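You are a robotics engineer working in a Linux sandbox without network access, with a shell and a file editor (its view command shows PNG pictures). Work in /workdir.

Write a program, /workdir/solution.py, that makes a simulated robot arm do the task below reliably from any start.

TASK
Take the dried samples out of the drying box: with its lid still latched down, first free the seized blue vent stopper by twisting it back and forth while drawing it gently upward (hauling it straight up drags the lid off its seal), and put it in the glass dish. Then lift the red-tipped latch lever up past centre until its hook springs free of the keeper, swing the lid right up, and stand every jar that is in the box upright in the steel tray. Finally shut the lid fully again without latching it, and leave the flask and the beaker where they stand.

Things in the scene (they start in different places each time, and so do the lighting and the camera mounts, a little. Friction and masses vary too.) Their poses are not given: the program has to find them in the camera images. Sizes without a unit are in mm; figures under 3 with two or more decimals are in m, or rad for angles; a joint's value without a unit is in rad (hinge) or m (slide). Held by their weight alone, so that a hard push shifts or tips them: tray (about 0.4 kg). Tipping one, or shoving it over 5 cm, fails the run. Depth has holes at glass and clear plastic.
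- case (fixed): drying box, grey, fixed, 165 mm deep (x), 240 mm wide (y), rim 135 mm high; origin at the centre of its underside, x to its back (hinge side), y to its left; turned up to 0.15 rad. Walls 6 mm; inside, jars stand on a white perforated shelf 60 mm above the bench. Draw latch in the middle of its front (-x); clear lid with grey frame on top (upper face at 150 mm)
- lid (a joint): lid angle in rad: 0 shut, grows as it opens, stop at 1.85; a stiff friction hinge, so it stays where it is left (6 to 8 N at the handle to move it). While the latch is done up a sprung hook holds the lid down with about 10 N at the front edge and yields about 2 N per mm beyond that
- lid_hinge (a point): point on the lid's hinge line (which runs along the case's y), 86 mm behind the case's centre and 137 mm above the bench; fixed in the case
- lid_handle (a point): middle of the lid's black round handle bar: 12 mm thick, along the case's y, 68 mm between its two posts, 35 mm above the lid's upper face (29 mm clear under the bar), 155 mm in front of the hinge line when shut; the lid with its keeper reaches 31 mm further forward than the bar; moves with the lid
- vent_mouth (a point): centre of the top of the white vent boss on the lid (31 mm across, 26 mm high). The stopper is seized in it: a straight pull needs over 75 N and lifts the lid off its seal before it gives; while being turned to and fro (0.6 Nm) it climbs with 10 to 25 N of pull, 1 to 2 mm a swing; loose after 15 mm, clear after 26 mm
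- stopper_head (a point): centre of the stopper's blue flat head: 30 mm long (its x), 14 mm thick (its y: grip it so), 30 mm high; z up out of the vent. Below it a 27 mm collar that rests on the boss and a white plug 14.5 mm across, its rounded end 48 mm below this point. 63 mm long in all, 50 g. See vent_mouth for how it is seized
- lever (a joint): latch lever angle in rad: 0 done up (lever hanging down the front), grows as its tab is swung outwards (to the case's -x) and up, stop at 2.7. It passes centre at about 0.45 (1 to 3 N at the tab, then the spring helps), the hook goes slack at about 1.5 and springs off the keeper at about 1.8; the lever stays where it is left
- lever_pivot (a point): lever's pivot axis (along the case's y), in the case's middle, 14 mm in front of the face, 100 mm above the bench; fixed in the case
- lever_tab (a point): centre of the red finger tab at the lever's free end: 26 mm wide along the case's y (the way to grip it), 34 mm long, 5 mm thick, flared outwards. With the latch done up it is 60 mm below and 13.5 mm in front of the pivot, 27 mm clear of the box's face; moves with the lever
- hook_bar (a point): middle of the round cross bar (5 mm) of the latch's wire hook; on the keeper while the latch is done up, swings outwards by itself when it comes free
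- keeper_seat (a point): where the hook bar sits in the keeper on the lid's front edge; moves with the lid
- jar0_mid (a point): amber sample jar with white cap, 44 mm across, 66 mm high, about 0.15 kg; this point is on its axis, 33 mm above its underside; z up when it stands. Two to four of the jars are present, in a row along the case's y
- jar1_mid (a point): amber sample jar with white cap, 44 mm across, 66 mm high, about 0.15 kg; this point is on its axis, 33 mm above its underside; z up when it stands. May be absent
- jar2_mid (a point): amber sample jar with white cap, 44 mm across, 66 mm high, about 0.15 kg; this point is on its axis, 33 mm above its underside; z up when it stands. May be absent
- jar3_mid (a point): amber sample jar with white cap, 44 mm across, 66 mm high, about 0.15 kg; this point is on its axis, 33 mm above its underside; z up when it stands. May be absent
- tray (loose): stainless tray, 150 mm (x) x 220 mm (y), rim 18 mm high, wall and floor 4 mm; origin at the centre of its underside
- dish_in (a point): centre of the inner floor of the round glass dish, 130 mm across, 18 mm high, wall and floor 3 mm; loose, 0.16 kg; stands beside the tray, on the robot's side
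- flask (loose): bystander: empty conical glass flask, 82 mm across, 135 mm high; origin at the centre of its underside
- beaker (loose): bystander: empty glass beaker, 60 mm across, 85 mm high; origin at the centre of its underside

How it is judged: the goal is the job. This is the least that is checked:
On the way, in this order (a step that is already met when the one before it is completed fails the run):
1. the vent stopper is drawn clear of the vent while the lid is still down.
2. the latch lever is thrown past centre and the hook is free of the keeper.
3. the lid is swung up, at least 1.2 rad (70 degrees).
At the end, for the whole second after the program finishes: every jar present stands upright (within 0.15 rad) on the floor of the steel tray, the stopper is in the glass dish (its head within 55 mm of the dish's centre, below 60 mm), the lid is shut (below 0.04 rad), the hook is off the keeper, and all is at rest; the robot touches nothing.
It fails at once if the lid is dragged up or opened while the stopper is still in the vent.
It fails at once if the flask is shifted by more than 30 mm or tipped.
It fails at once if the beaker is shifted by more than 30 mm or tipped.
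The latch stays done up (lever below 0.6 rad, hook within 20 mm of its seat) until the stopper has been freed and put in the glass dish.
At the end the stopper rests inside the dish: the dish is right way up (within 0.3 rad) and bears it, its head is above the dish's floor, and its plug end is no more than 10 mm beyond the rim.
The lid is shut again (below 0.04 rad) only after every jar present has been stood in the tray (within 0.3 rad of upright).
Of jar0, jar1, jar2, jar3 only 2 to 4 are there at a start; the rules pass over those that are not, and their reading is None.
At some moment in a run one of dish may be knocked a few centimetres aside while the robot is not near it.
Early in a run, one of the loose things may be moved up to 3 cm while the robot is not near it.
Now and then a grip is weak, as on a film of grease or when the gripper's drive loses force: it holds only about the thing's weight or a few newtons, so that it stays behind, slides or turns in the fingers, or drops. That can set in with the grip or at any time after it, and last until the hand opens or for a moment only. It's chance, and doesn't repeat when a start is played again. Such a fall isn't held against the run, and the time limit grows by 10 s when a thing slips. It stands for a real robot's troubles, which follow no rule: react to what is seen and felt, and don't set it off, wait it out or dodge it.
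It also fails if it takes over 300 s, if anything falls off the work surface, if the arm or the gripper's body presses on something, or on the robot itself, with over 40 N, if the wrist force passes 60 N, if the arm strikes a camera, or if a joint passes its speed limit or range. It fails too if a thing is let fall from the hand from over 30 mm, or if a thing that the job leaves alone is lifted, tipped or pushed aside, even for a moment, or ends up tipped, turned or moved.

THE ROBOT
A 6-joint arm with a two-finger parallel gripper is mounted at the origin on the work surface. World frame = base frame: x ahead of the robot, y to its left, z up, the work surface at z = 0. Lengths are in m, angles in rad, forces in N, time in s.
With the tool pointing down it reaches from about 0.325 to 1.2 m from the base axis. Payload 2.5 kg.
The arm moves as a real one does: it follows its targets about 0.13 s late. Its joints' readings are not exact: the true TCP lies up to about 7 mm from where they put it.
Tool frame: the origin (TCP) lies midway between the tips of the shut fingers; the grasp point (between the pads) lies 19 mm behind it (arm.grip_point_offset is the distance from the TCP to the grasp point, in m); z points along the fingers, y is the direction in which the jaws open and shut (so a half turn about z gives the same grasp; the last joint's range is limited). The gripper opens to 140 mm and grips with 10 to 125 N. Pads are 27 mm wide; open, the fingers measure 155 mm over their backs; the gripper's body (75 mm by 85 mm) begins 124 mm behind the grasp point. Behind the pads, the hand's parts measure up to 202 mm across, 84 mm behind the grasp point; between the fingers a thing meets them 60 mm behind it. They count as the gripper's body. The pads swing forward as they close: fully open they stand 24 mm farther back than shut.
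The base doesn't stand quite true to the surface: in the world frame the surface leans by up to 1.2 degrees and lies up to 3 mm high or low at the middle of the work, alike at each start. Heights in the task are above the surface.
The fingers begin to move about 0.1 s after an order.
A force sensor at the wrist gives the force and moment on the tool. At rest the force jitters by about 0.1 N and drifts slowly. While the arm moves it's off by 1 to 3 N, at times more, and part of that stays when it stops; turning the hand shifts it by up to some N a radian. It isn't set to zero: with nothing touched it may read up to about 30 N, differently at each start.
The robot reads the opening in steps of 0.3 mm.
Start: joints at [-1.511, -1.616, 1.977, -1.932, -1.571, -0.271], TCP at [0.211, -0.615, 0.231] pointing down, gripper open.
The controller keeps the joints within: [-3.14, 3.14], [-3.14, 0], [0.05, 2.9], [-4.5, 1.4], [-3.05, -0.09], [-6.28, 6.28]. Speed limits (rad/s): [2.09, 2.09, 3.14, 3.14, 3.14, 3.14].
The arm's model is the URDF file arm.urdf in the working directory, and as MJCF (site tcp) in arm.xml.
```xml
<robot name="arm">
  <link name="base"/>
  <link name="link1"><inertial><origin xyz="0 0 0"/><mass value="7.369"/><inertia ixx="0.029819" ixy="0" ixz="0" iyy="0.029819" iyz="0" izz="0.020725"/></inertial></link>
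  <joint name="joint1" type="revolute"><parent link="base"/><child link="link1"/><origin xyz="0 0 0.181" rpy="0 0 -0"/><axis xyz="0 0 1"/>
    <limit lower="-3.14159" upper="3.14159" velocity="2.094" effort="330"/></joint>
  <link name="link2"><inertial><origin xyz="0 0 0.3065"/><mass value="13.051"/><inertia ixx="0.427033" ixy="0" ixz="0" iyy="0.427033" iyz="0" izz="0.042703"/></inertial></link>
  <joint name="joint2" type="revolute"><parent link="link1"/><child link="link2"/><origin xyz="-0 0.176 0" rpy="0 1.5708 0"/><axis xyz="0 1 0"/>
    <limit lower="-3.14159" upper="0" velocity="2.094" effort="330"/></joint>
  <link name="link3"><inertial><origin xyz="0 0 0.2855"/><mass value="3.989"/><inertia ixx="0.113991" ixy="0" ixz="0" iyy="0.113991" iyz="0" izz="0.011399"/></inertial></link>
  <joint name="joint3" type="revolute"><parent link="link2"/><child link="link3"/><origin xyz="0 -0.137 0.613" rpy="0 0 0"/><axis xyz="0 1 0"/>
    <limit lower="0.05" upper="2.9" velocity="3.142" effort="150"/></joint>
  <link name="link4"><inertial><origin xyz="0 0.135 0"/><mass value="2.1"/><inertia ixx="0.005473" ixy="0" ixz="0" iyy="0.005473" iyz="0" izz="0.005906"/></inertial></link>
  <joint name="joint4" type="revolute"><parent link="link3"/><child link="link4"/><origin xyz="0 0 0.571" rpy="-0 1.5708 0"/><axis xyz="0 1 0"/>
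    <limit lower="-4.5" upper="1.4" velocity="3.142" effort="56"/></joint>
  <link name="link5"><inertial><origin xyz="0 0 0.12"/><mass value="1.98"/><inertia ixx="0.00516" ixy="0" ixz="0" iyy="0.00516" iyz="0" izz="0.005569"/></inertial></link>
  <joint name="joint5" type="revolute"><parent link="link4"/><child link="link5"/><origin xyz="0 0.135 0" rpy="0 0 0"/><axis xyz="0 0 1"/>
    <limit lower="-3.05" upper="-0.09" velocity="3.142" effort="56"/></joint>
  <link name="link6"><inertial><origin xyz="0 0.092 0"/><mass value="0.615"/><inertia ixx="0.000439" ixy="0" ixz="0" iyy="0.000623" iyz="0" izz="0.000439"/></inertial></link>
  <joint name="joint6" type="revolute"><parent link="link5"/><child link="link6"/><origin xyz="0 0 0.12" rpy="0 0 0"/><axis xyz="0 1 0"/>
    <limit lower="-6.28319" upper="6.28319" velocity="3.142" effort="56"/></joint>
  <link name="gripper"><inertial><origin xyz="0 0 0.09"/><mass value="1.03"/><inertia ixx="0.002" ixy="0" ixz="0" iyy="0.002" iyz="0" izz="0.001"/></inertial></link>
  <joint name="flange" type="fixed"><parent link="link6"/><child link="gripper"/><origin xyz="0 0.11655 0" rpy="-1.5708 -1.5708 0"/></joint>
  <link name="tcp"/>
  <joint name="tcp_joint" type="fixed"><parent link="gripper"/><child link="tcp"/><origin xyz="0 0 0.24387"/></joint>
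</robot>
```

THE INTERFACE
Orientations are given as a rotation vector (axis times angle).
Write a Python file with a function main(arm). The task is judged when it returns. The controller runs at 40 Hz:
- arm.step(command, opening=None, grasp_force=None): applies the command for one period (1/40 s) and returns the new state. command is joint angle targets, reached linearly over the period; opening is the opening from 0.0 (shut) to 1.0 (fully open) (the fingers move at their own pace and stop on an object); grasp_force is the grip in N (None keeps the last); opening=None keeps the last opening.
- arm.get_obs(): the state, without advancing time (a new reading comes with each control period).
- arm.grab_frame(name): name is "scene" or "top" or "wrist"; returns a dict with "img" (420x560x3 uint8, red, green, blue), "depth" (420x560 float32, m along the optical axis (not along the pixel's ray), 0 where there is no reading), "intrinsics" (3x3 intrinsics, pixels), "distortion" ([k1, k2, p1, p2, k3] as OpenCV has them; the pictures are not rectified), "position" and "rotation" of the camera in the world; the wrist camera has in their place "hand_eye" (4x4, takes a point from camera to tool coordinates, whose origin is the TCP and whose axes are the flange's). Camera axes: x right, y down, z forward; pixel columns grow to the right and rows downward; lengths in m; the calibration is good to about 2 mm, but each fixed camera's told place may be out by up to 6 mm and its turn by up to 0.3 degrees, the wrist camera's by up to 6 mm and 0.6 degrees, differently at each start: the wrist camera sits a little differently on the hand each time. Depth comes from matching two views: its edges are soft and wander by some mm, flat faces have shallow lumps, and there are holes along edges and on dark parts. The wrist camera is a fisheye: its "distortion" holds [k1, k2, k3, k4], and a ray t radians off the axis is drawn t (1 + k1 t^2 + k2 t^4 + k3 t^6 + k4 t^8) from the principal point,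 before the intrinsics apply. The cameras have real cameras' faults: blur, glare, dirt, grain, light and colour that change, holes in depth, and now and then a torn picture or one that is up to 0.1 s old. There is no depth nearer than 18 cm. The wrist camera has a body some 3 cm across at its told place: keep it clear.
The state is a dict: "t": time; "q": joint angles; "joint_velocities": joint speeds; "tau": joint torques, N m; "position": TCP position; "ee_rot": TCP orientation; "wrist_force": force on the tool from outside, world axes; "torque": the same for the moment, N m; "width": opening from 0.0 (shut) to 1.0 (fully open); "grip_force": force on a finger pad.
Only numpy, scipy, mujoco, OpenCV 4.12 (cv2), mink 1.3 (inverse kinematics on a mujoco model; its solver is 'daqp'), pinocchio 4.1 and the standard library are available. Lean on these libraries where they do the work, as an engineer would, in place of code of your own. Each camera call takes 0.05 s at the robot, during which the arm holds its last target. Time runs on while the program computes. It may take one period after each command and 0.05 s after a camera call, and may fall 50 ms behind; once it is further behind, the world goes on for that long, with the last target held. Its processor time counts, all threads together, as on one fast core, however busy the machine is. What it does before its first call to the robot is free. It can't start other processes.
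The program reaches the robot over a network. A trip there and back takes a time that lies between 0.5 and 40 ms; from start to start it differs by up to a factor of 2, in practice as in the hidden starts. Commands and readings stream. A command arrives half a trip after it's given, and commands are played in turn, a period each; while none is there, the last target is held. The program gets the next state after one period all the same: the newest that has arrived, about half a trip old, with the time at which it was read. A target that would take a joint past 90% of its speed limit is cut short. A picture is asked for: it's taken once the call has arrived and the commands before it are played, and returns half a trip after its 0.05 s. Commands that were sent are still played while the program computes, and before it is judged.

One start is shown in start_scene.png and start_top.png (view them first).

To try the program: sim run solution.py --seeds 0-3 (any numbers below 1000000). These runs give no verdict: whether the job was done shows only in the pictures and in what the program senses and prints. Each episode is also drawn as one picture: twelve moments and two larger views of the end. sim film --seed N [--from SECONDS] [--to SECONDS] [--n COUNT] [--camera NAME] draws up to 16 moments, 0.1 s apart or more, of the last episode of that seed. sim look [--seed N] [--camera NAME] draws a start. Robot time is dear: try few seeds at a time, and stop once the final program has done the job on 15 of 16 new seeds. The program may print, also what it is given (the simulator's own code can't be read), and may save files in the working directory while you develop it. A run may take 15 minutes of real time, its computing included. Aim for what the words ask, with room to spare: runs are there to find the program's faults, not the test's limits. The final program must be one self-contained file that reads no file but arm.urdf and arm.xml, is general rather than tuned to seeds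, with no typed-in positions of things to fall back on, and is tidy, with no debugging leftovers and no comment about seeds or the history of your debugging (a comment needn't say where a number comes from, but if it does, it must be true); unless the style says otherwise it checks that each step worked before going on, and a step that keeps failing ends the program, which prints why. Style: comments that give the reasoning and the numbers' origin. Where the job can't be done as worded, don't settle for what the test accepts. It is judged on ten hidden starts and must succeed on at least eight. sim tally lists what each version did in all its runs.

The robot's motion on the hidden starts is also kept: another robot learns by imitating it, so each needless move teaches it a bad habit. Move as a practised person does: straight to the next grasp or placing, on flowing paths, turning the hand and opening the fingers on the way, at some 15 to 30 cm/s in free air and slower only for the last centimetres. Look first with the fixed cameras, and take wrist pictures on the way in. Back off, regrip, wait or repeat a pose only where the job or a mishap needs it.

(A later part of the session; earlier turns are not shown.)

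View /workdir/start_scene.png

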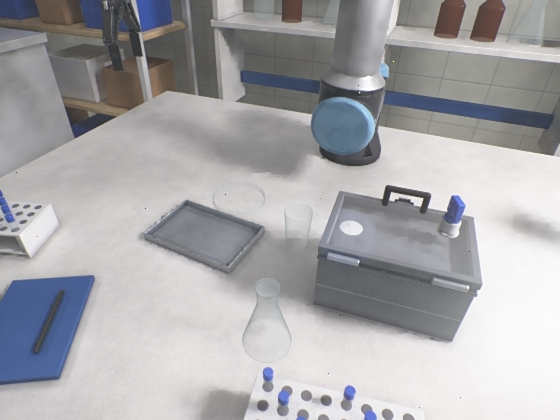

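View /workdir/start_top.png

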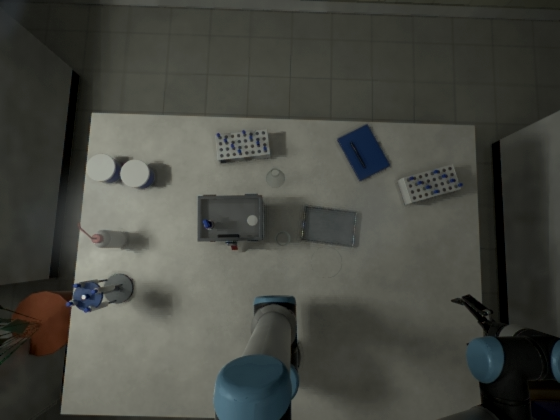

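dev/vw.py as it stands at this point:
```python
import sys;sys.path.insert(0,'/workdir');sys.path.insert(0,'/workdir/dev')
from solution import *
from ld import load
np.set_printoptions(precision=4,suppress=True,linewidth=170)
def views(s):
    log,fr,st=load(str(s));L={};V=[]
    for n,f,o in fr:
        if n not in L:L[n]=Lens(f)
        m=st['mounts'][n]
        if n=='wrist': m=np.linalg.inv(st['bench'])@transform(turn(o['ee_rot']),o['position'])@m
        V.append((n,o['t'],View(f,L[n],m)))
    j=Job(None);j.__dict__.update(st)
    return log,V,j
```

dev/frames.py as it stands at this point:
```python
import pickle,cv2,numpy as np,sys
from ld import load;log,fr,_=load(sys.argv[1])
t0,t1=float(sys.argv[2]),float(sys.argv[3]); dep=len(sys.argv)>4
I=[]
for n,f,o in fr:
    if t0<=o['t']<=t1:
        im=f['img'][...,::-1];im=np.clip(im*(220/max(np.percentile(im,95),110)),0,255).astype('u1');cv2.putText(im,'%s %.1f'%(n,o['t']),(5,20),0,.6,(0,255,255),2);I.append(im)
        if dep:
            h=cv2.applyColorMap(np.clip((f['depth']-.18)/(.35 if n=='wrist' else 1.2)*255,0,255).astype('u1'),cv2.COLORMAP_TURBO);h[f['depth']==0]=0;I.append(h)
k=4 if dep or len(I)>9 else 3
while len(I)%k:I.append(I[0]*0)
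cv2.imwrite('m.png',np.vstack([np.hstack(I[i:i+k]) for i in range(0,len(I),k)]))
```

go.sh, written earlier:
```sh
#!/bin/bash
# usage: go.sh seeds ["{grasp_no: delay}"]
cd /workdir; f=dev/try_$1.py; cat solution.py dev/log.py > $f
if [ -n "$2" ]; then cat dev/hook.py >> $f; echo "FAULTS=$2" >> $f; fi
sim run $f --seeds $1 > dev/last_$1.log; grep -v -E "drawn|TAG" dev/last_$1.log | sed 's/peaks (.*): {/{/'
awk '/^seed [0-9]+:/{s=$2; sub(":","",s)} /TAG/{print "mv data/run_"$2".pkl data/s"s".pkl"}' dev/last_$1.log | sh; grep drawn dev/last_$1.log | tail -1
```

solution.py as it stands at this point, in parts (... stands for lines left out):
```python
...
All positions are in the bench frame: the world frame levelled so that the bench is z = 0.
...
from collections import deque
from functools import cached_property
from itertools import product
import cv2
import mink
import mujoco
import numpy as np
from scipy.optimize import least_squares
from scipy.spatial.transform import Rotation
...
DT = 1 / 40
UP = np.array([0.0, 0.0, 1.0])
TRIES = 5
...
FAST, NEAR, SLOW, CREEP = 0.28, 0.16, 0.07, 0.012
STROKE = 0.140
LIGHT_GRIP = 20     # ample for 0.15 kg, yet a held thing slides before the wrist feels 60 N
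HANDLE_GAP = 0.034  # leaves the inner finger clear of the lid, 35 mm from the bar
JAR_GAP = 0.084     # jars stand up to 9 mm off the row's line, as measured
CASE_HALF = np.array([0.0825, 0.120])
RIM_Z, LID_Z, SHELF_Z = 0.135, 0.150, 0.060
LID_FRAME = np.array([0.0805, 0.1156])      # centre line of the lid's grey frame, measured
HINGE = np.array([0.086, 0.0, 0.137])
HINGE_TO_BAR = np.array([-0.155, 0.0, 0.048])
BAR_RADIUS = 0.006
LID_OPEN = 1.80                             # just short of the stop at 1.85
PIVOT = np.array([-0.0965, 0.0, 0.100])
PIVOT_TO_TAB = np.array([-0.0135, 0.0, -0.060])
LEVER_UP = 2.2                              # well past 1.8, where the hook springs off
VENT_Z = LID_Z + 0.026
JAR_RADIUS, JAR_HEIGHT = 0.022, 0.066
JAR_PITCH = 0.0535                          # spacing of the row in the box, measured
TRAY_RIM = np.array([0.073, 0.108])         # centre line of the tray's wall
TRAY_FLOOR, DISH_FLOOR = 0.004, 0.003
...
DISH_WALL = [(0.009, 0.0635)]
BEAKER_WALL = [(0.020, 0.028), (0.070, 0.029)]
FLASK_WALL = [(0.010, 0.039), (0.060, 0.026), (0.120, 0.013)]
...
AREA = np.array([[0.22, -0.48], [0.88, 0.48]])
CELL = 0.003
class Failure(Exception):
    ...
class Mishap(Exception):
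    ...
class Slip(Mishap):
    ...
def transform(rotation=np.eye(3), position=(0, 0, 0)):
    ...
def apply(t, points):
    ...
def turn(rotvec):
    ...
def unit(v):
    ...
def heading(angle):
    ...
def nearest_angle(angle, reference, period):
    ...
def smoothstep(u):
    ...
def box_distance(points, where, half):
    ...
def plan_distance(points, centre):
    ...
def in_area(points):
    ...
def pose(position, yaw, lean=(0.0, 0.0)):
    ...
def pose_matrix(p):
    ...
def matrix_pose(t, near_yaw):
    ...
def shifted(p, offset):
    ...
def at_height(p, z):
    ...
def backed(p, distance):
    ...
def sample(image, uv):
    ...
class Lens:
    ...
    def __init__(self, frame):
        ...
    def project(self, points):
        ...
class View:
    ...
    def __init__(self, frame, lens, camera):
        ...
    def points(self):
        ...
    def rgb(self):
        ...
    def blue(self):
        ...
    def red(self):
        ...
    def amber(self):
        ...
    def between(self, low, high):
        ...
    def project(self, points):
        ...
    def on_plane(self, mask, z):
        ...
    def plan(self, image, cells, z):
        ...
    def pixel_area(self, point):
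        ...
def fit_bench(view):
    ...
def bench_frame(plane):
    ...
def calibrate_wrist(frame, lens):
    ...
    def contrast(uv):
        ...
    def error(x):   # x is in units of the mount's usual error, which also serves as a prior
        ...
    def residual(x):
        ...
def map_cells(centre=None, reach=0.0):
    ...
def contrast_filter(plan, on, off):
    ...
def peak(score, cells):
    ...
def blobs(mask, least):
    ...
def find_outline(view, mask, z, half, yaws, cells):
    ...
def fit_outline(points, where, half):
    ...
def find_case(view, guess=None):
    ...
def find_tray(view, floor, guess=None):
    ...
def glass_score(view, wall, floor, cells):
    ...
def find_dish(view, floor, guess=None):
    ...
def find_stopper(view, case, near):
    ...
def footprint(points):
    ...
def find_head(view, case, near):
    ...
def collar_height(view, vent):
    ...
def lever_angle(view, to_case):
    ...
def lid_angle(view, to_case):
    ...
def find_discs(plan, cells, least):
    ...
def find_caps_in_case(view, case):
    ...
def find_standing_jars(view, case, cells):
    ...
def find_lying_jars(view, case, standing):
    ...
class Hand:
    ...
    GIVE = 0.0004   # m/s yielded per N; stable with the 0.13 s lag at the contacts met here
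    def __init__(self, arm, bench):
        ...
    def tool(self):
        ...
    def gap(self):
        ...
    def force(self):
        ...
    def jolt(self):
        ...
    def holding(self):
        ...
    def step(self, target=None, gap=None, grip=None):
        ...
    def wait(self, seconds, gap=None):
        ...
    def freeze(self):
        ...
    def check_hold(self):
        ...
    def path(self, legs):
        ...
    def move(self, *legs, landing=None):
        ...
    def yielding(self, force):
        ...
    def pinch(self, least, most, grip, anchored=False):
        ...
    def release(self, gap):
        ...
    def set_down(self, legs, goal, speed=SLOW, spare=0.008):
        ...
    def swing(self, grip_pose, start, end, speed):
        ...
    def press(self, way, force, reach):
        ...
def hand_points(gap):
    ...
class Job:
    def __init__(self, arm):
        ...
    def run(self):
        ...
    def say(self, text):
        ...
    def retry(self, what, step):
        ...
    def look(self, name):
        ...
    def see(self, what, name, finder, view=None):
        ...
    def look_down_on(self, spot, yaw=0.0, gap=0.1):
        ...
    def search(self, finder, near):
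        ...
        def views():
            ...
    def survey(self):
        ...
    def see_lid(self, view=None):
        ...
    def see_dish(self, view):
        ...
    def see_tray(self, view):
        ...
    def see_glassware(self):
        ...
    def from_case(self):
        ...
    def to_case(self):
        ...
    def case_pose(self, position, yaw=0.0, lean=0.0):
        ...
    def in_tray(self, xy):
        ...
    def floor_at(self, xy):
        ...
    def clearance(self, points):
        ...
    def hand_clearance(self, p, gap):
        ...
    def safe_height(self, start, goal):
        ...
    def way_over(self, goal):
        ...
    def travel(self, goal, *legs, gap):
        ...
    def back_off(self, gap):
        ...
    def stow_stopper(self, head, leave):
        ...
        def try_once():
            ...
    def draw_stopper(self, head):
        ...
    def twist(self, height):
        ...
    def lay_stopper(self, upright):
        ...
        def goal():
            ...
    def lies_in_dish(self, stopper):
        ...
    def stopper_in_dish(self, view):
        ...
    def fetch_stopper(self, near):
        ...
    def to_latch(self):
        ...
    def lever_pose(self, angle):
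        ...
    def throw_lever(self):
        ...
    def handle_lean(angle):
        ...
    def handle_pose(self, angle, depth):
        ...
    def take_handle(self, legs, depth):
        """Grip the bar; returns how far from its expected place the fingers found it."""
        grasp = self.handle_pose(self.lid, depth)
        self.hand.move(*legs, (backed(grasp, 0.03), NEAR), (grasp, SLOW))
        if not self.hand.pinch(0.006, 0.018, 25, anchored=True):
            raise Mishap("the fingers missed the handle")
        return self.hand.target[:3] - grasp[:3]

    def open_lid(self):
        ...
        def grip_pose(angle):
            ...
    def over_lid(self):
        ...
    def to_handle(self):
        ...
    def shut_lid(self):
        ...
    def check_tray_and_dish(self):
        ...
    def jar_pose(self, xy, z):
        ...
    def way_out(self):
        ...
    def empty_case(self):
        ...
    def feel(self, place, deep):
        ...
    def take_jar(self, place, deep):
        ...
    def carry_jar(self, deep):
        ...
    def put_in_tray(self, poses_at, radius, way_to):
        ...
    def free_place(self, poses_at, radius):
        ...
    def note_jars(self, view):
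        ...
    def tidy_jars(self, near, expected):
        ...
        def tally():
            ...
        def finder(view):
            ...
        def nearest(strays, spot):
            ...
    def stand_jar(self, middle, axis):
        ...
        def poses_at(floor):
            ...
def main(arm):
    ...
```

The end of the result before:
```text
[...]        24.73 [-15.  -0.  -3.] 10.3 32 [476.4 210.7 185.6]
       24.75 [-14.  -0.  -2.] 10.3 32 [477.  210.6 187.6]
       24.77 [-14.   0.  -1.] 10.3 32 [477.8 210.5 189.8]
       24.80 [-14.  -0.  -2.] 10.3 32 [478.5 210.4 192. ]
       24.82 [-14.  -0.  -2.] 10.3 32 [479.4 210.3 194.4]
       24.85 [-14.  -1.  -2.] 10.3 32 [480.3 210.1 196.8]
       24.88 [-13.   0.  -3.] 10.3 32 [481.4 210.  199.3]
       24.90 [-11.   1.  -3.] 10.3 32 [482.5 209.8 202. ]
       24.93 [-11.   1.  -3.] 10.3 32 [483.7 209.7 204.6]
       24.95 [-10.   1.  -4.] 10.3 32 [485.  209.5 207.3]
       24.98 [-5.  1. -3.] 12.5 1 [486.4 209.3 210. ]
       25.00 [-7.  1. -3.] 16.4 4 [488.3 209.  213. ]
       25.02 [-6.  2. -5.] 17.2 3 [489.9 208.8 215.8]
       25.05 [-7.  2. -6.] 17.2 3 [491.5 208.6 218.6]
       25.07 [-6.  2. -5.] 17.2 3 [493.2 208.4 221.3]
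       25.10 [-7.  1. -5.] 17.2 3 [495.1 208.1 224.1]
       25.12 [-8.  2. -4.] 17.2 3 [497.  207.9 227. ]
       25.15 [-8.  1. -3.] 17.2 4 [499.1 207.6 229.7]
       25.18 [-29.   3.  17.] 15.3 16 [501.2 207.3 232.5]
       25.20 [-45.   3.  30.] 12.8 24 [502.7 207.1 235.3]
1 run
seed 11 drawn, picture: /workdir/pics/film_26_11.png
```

```bash
cd /workdir; sed -i 's/        if not self.hand.pinch(0.006, 0.018, 25, anchored=True):/        # 15 N carries the hinge'"'"'s 8 N, and cannot wedge the bar hard enough to overload the wrist.\n        if not self.hand.pinch(0.006, 0.018, 15, anchored=True):/' solution.py; sim film --seed 10 --from 34 --to 50 --n 16; dev/go.sh 11 "{3:0.9,5:0.95,7:2.3}" > b.log & dev/go.sh 12 "{2:1.0,5:0.75,7:1.45}" > a.log;wait; cat a.log b.log
```

View /workdir/pics/part_4_10.png

```text
picture: /workdir/pics/part_4_10.png
seed 12: stopped at 41.33 s: the force at the wrist passed 60 N (41.33 s, 0.46 s of it while the program computed)
  {'wrist_N': 65.76, 'joint_speed': 0.6}
  printed:
    17.9 s: INJECT [ 0.412 -0.199  0.042]
    19.6 s: trying to undo the latch: it slipped out of the fingers
    34.3 s: INJECT [ 0.546 -0.13   0.144]
    35.0 s: carrying a jar: it slipped out of the fingers
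       40.76 [-1.  0.  0.] 70.1 0 [835.8 108.4 155.7]
       40.78 [-0.  1. -0.] 70.1 0 [835.7 108.3 148.7]
       40.81 [-0.  1. -0.] 70.1 0 [835.7 108.4 141.7]
       40.83 [0. 1. 0.] 70.1 0 [835.6 108.3 134.8]
       40.86 [ 0.  1. -0.] 70.1 0 [835.6 108.3 127.9]
       40.88 [ 0.  0. -0.] 70.1 0 [835.5 108.3 121.2]
       40.91 [0. 0. 1.] 70.1 0 [835.4 108.2 114.6]
       40.93 [ 0.  0. -1.] 70.1 0 [835.4 108.2 108.3]
       40.96 [ 1.  0. -0.] 70.1 0 [835.3 108.3 102.4]
       40.98 [ 1.  0. -1.] 70.1 0 [835.2 108.2  96.9]
       41.01 [ 1.  0. -1.] 70.1 0 [835.1 108.2  91.8]
       41.03 [ 1.  1. -1.] 70.1 0 [835.  108.2  87.2]
       41.06 [ 1.  1. -1.] 70.1 0 [834.9 108.2  83.1]
       41.08 [ 0.  1. -1.] 70.1 0 [835.  108.2  79.5]
       41.11 [ 0.  0. -1.] 70.1 0 [835.  108.2  76.4]
       41.13 [ 0.  0. -0.] 70.1 0 [834.9 108.2  73.5]
       41.16 [ 0.  0. -0.] 70.1 0 [834.9 108.2  71. ]
       41.18 [ 0.  0. -0.] 70.1 0 [834.9 108.2  68.8]
       41.21 [ 0. -0. -0.] 70.1 0 [835.  108.1  66.7]
       41.23 [-0. -0.  0.] 70.1 0 [835.  108.1  64.8]
       41.26 [0. 0. 0.] 70.1 0 [835.  108.1  63. ]
       41.28 [-16.   6.  47.] 70.1 22 [835.4 108.2  61.5]
    41.3 s: picking up a fallen jar: the hand met something in its way
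1 run
seed 12 drawn, picture: /workdir/pics/film_27_12.png
seed 11: ran (67.23 s, 2.7 s of it while the program computed)
  {'wrist_N': 33.02, 'joint_speed': 0.58}
  printed:
    24.9 s: INJECT [0.48  0.21  0.197]
    42.5 s: INJECT [0.545 0.274 0.191]
    43.1 s: carrying a jar: it slipped out of the fingers
    46.4 s: picking up a fallen jar: it is no longer where it was seen
    48.5 s: picking up a fallen jar: it is no longer where it was seen
    50.5 s: picking up a fallen jar: it is no longer where it was seen
    52.5 s: picking up a fallen jar: it is no longer where it was seen
    54.6 s: picking up a fallen jar: it is no longer where it was seen
    56.6 s: picking up a fallen jar: it is no longer where it was seen
    58.7 s: picking up a fallen jar: it is no longer where it was seen
    60.7 s: picking up a fallen jar: it is no longer where it was seen
    62.7 s: picking up a fallen jar: it is no longer where it was seen
    64.8 s: picking up a fallen jar: it is no longer where it was seen
    Stopped: a fallen jar cannot be stood in the tray
1 run
seed 11 drawn, picture: /workdir/pics/film_28_11.png
```

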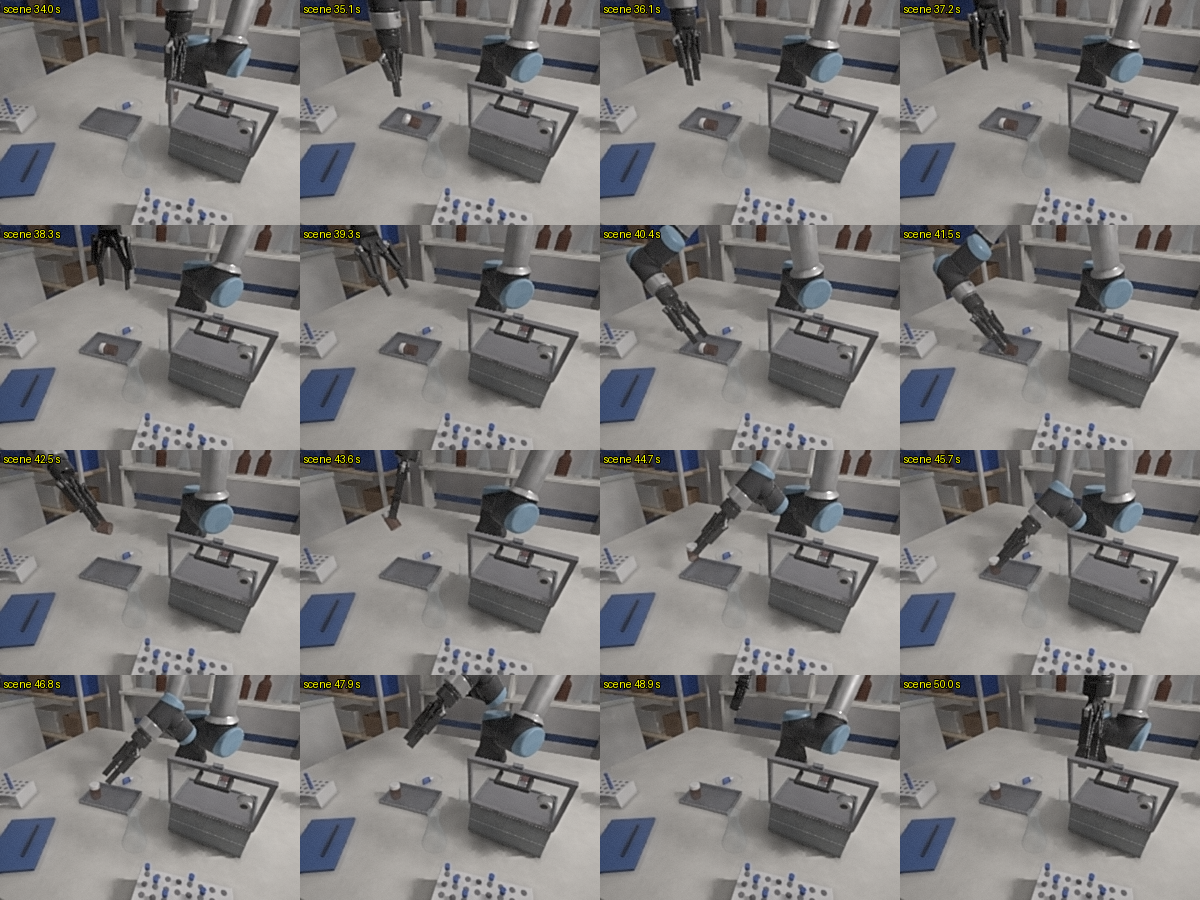

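```bash
cd /workdir; cat > dev/t3.py <<'E'
from vw import *
for s in sys.argv[1:]:
    log,V,j=views(s);print(s,'tray',j.tray)
    for n,t,v in V:
        if t<27 and t>1: continue
        st=find_standing_jars(v,j.case,map_cells());ly=find_lying_jars(v,j.case,st)
        print('  ',n,round(t,1),'S',[(x.round(3).tolist(),'in' if j.in_tray(x) else 'OUT') for x in st],'L',[(m[:2].round(3).tolist(),round(float(np.arctan2(a[1],a[0])),2)) for m,a in ly])
E
python dev/t3.py 10 11 | cut -c1-220 | head -50; python dev/frames.py 11 43 47 d
```

View /workdir/m.png

```text
10 tray [ 0.5395 -0.2096  0.0702]
   top 0.1 S [([0.859, 0.264], 'OUT'), ([0.865, 0.087], 'OUT'), ([0.814, 0.252], 'OUT'), ([0.859, 0.189], 'OUT')] L []
   scene 0.1 S [([0.859, 0.084], 'OUT'), ([0.811, 0.237], 'OUT'), ([0.835, 0.129], 'OUT'), ([0.829, 0.186], 'OUT')] L []
   wrist 0.2 S [] L []
   scene 27.3 S [([0.859, 0.084], 'OUT'), ([0.814, 0.237], 'OUT'), ([0.832, 0.126], 'OUT'), ([0.826, 0.186], 'OUT')] L []
   wrist 29.6 S [] L []
   scene 36.2 S [([0.859, 0.084], 'OUT'), ([0.808, 0.255], 'OUT'), ([0.835, 0.126], 'OUT'), ([0.829, 0.186], 'OUT')] L [([0.575, -0.197], -1.07)]
   scene 36.3 S [([0.859, 0.084], 'OUT'), ([0.814, 0.234], 'OUT'), ([0.835, 0.129], 'OUT'), ([0.829, 0.186], 'OUT')] L [([0.575, -0.197], -1.07)]
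   scene 36.3 S [([0.859, 0.084], 'OUT'), ([0.814, 0.234], 'OUT'), ([0.835, 0.126], 'OUT'), ([0.829, 0.186], 'OUT')] L [([0.575, -0.198], -1.1)]
   top 36.4 S [([0.868, 0.087], 'OUT'), ([0.859, 0.264], 'OUT'), ([0.805, 0.249], 'OUT')] L [([0.578, -0.196], -1.55)]
   wrist 38.2 S [([0.862, 0.069], 'OUT'), ([0.829, 0.102], 'OUT'), ([0.808, 0.198], 'OUT'), ([0.862, 0.195], 'OUT'), ([0.808, 0.246], 'OUT'), ([0.847, 0.255], 'OUT')] L [([0.58, -0.201], -1.48)]
   scene 46.7 S [([0.562, -0.27], 'in'), ([0.859, 0.084], 'OUT'), ([0.814, 0.237], 'OUT'), ([0.835, 0.129], 'OUT'), ([0.829, 0.186], 'OUT')] L []
   scene 46.8 S [([0.565, -0.267], 'in'), ([0.859, 0.084], 'OUT'), ([0.814, 0.234], 'OUT'), ([0.835, 0.126], 'OUT')] L []
   scene 65.6 S [([0.559, -0.177], 'in'), ([0.52, -0.135], 'in'), ([0.562, -0.27], 'in'), ([0.859, 0.084], 'OUT'), ([0.814, 0.234], 'OUT'), ([0.835, 0.126], 'OUT'), ([0.829, 0.186], 'OUT')] L []
   scene 71.4 S [([0.556, -0.18], 'in'), ([0.562, -0.27], 'in'), ([0.508, -0.141], 'in'), ([0.859, 0.084], 'OUT'), ([0.814, 0.234], 'OUT'), ([0.835, 0.126], 'OUT'), ([0.829, 0.186], 'OUT')] L []
   scene 71.5 S [([0.556, -0.18], 'in'), ([0.52, -0.135], 'in'), ([0.562, -0.27], 'in'), ([0.859, 0.084], 'OUT'), ([0.814, 0.237], 'OUT'), ([0.835, 0.129], 'OUT'), ([0.829, 0.186], 'OUT')] L []
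   top 71.5 S [([0.508, -0.138], 'in'), ([0.559, -0.18], 'in'), ([0.562, -0.27], 'in'), ([0.862, 0.264], 'OUT'), ([0.868, 0.087], 'OUT'), ([0.811, 0.252], 'OUT'), ([0.859, 0.189], 'OUT')] L []
11 tray [ 0.5324 -0.1806 -0.0646]
   top 0.1 S [([0.862, 0.084], 'OUT'), ([0.859, 0.267], 'OUT'), ([0.814, 0.252], 'OUT')] L []
   scene 0.1 S [([0.814, 0.255], 'OUT'), ([0.859, 0.084], 'OUT'), ([0.838, 0.186], 'OUT'), ([0.835, 0.126], 'OUT')] L []
   wrist 0.2 S [] L []
   scene 27.0 S [([0.814, 0.255], 'OUT'), ([0.862, 0.084], 'OUT'), ([0.838, 0.186], 'OUT'), ([0.835, 0.126], 'OUT')] L []
   wrist 29.4 S [] L []
   scene 44.3 S [([0.553, -0.243], 'in'), ([0.862, 0.084], 'OUT'), ([0.814, 0.255], 'OUT'), ([0.838, 0.186], 'OUT'), ([0.835, 0.129], 'OUT')] L []
   scene 44.3 S [([0.556, -0.24], 'in'), ([0.814, 0.255], 'OUT'), ([0.859, 0.084], 'OUT'), ([0.835, 0.129], 'OUT'), ([0.841, 0.186], 'OUT')] L []
   scene 44.4 S [([0.556, -0.24], 'in'), ([0.814, 0.255], 'OUT'), ([0.862, 0.084], 'OUT'), ([0.835, 0.126], 'OUT'), ([0.838, 0.186], 'OUT')] L []
   top 44.4 S [([0.544, -0.243], 'in'), ([0.859, 0.084], 'OUT'), ([0.859, 0.264], 'OUT'), ([0.826, 0.156], 'OUT'), ([0.811, 0.255], 'OUT'), ([0.814, 0.207], 'OUT'), ([0.862, 0.192], 'OUT')] L []
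   wrist 46.4 S [([0.553, -0.246], 'in'), ([0.859, 0.078], 'OUT'), ([0.859, 0.267], 'OUT'), ([0.814, 0.255], 'OUT'), ([0.868, 0.21], 'OUT'), ([0.82, 0.213], 'OUT')] L []
   scene 47.3 S [([0.553, -0.243], 'in'), ([0.814, 0.252], 'OUT'), ([0.859, 0.084], 'OUT'), ([0.835, 0.129], 'OUT'), ([0.841, 0.186], 'OUT')] L []
   scene 47.4 S [([0.556, -0.24], 'in'), ([0.814, 0.255], 'OUT'), ([0.862, 0.084], 'OUT'), ([0.835, 0.126], 'OUT'), ([0.841, 0.186], 'OUT')] L []
   scene 47.4 S [([0.553, -0.243], 'in'), ([0.814, 0.252], 'OUT'), ([0.862, 0.084], 'OUT'), ([0.838, 0.186], 'OUT'), ([0.835, 0.126], 'OUT')] L []
   top 47.5 S [([0.544, -0.243], 'in')] L []
   wrist 48.5 S [([0.55, -0.249], 'in'), ([0.859, 0.078], 'OUT'), ([0.859, 0.267], 'OUT'), ([0.814, 0.252], 'OUT'), ([0.817, 0.21], 'OUT'), ([0.832, 0.105], 'OUT'), ([0.868, 0.21], 'OUT')] L []
   scene 49.4 S [([0.556, -0.243], 'in'), ([0.814, 0.255], 'OUT'), ([0.862, 0.084], 'OUT'), ([0.838, 0.186], 'OUT'), ([0.835, 0.129], 'OUT')] L []
   scene 49.4 S [([0.553, -0.243], 'in'), ([0.859, 0.084], 'OUT'), ([0.814, 0.252], 'OUT'), ([0.838, 0.186], 'OUT'), ([0.835, 0.126], 'OUT')] L []
   scene 49.5 S [([0.553, -0.243], 'in'), ([0.859, 0.084], 'OUT'), ([0.814, 0.255], 'OUT'), ([0.841, 0.186], 'OUT'), ([0.835, 0.129], 'OUT')] L []
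   top 49.5 S [([0.544, -0.243], 'in')] L []
   wrist 50.5 S [([0.55, -0.246], 'in'), ([0.862, 0.078], 'OUT'), ([0.814, 0.255], 'OUT'), ([0.859, 0.267], 'OUT'), ([0.817, 0.213], 'OUT'), ([0.868, 0.213], 'OUT')] L []
   scene 51.4 S [([0.556, -0.243], 'in'), ([0.814, 0.255], 'OUT'), ([0.862, 0.084], 'OUT'), ([0.838, 0.186], 'OUT'), ([0.835, 0.129], 'OUT')] L []
   scene 51.5 S [([0.55, -0.246], 'in'), ([0.814, 0.252], 'OUT'), ([0.862, 0.084], 'OUT'), ([0.841, 0.186], 'OUT'), ([0.835, 0.129], 'OUT')] L []
   scene 51.5 S [([0.553, -0.243], 'in'), ([0.862, 0.084], 'OUT'), ([0.814, 0.252], 'OUT'), ([0.838, 0.186], 'OUT'), ([0.835, 0.129], 'OUT')] L []
   top 51.6 S [([0.544, -0.243], 'in')] L []
   wrist 52.5 S [([0.55, -0.246], 'in'), ([0.859, 0.078], 'OUT'), ([0.814, 0.255], 'OUT'), ([0.859, 0.267], 'OUT'), ([0.817, 0.21], 'OUT')] L []
   scene 53.4 S [([0.553, -0.243], 'in'), ([0.814, 0.255], 'OUT'), ([0.859, 0.084], 'OUT'), ([0.838, 0.186], 'OUT'), ([0.835, 0.129], 'OUT')] L []
   scene 53.5 S [([0.553, -0.243], 'in'), ([0.814, 0.255], 'OUT'), ([0.859, 0.084], 'OUT'), ([0.838, 0.186], 'OUT'), ([0.835, 0.129], 'OUT')] L []
   scene 53.5 S [([0.556, -0.243], 'in'), ([0.814, 0.255], 'OUT'), ([0.862, 0.084], 'OUT'), ([0.841, 0.186], 'OUT'), ([0.835, 0.129], 'OUT')] L []
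   top 53.6 S [([0.547, -0.243], 'in')] L []
   wrist 54.6 S [([0.55, -0.246], 'in'), ([0.862, 0.078], 'OUT'), ([0.814, 0.255], 'OUT'), ([0.859, 0.267], 'OUT'), ([0.817, 0.21], 'OUT'), ([0.868, 0.21], 'OUT')] L []
   scene 55.5 S [([0.556, -0.24], 'in'), ([0.859, 0.084], 'OUT'), ([0.814, 0.255], 'OUT'), ([0.841, 0.186], 'OUT'), ([0.835, 0.129], 'OUT')] L []
   scene 55.5 S [([0.556, -0.24], 'in'), ([0.814, 0.255], 'OUT'), ([0.862, 0.084], 'OUT'), ([0.838, 0.186], 'OUT'), ([0.835, 0.129], 'OUT')] L []
```

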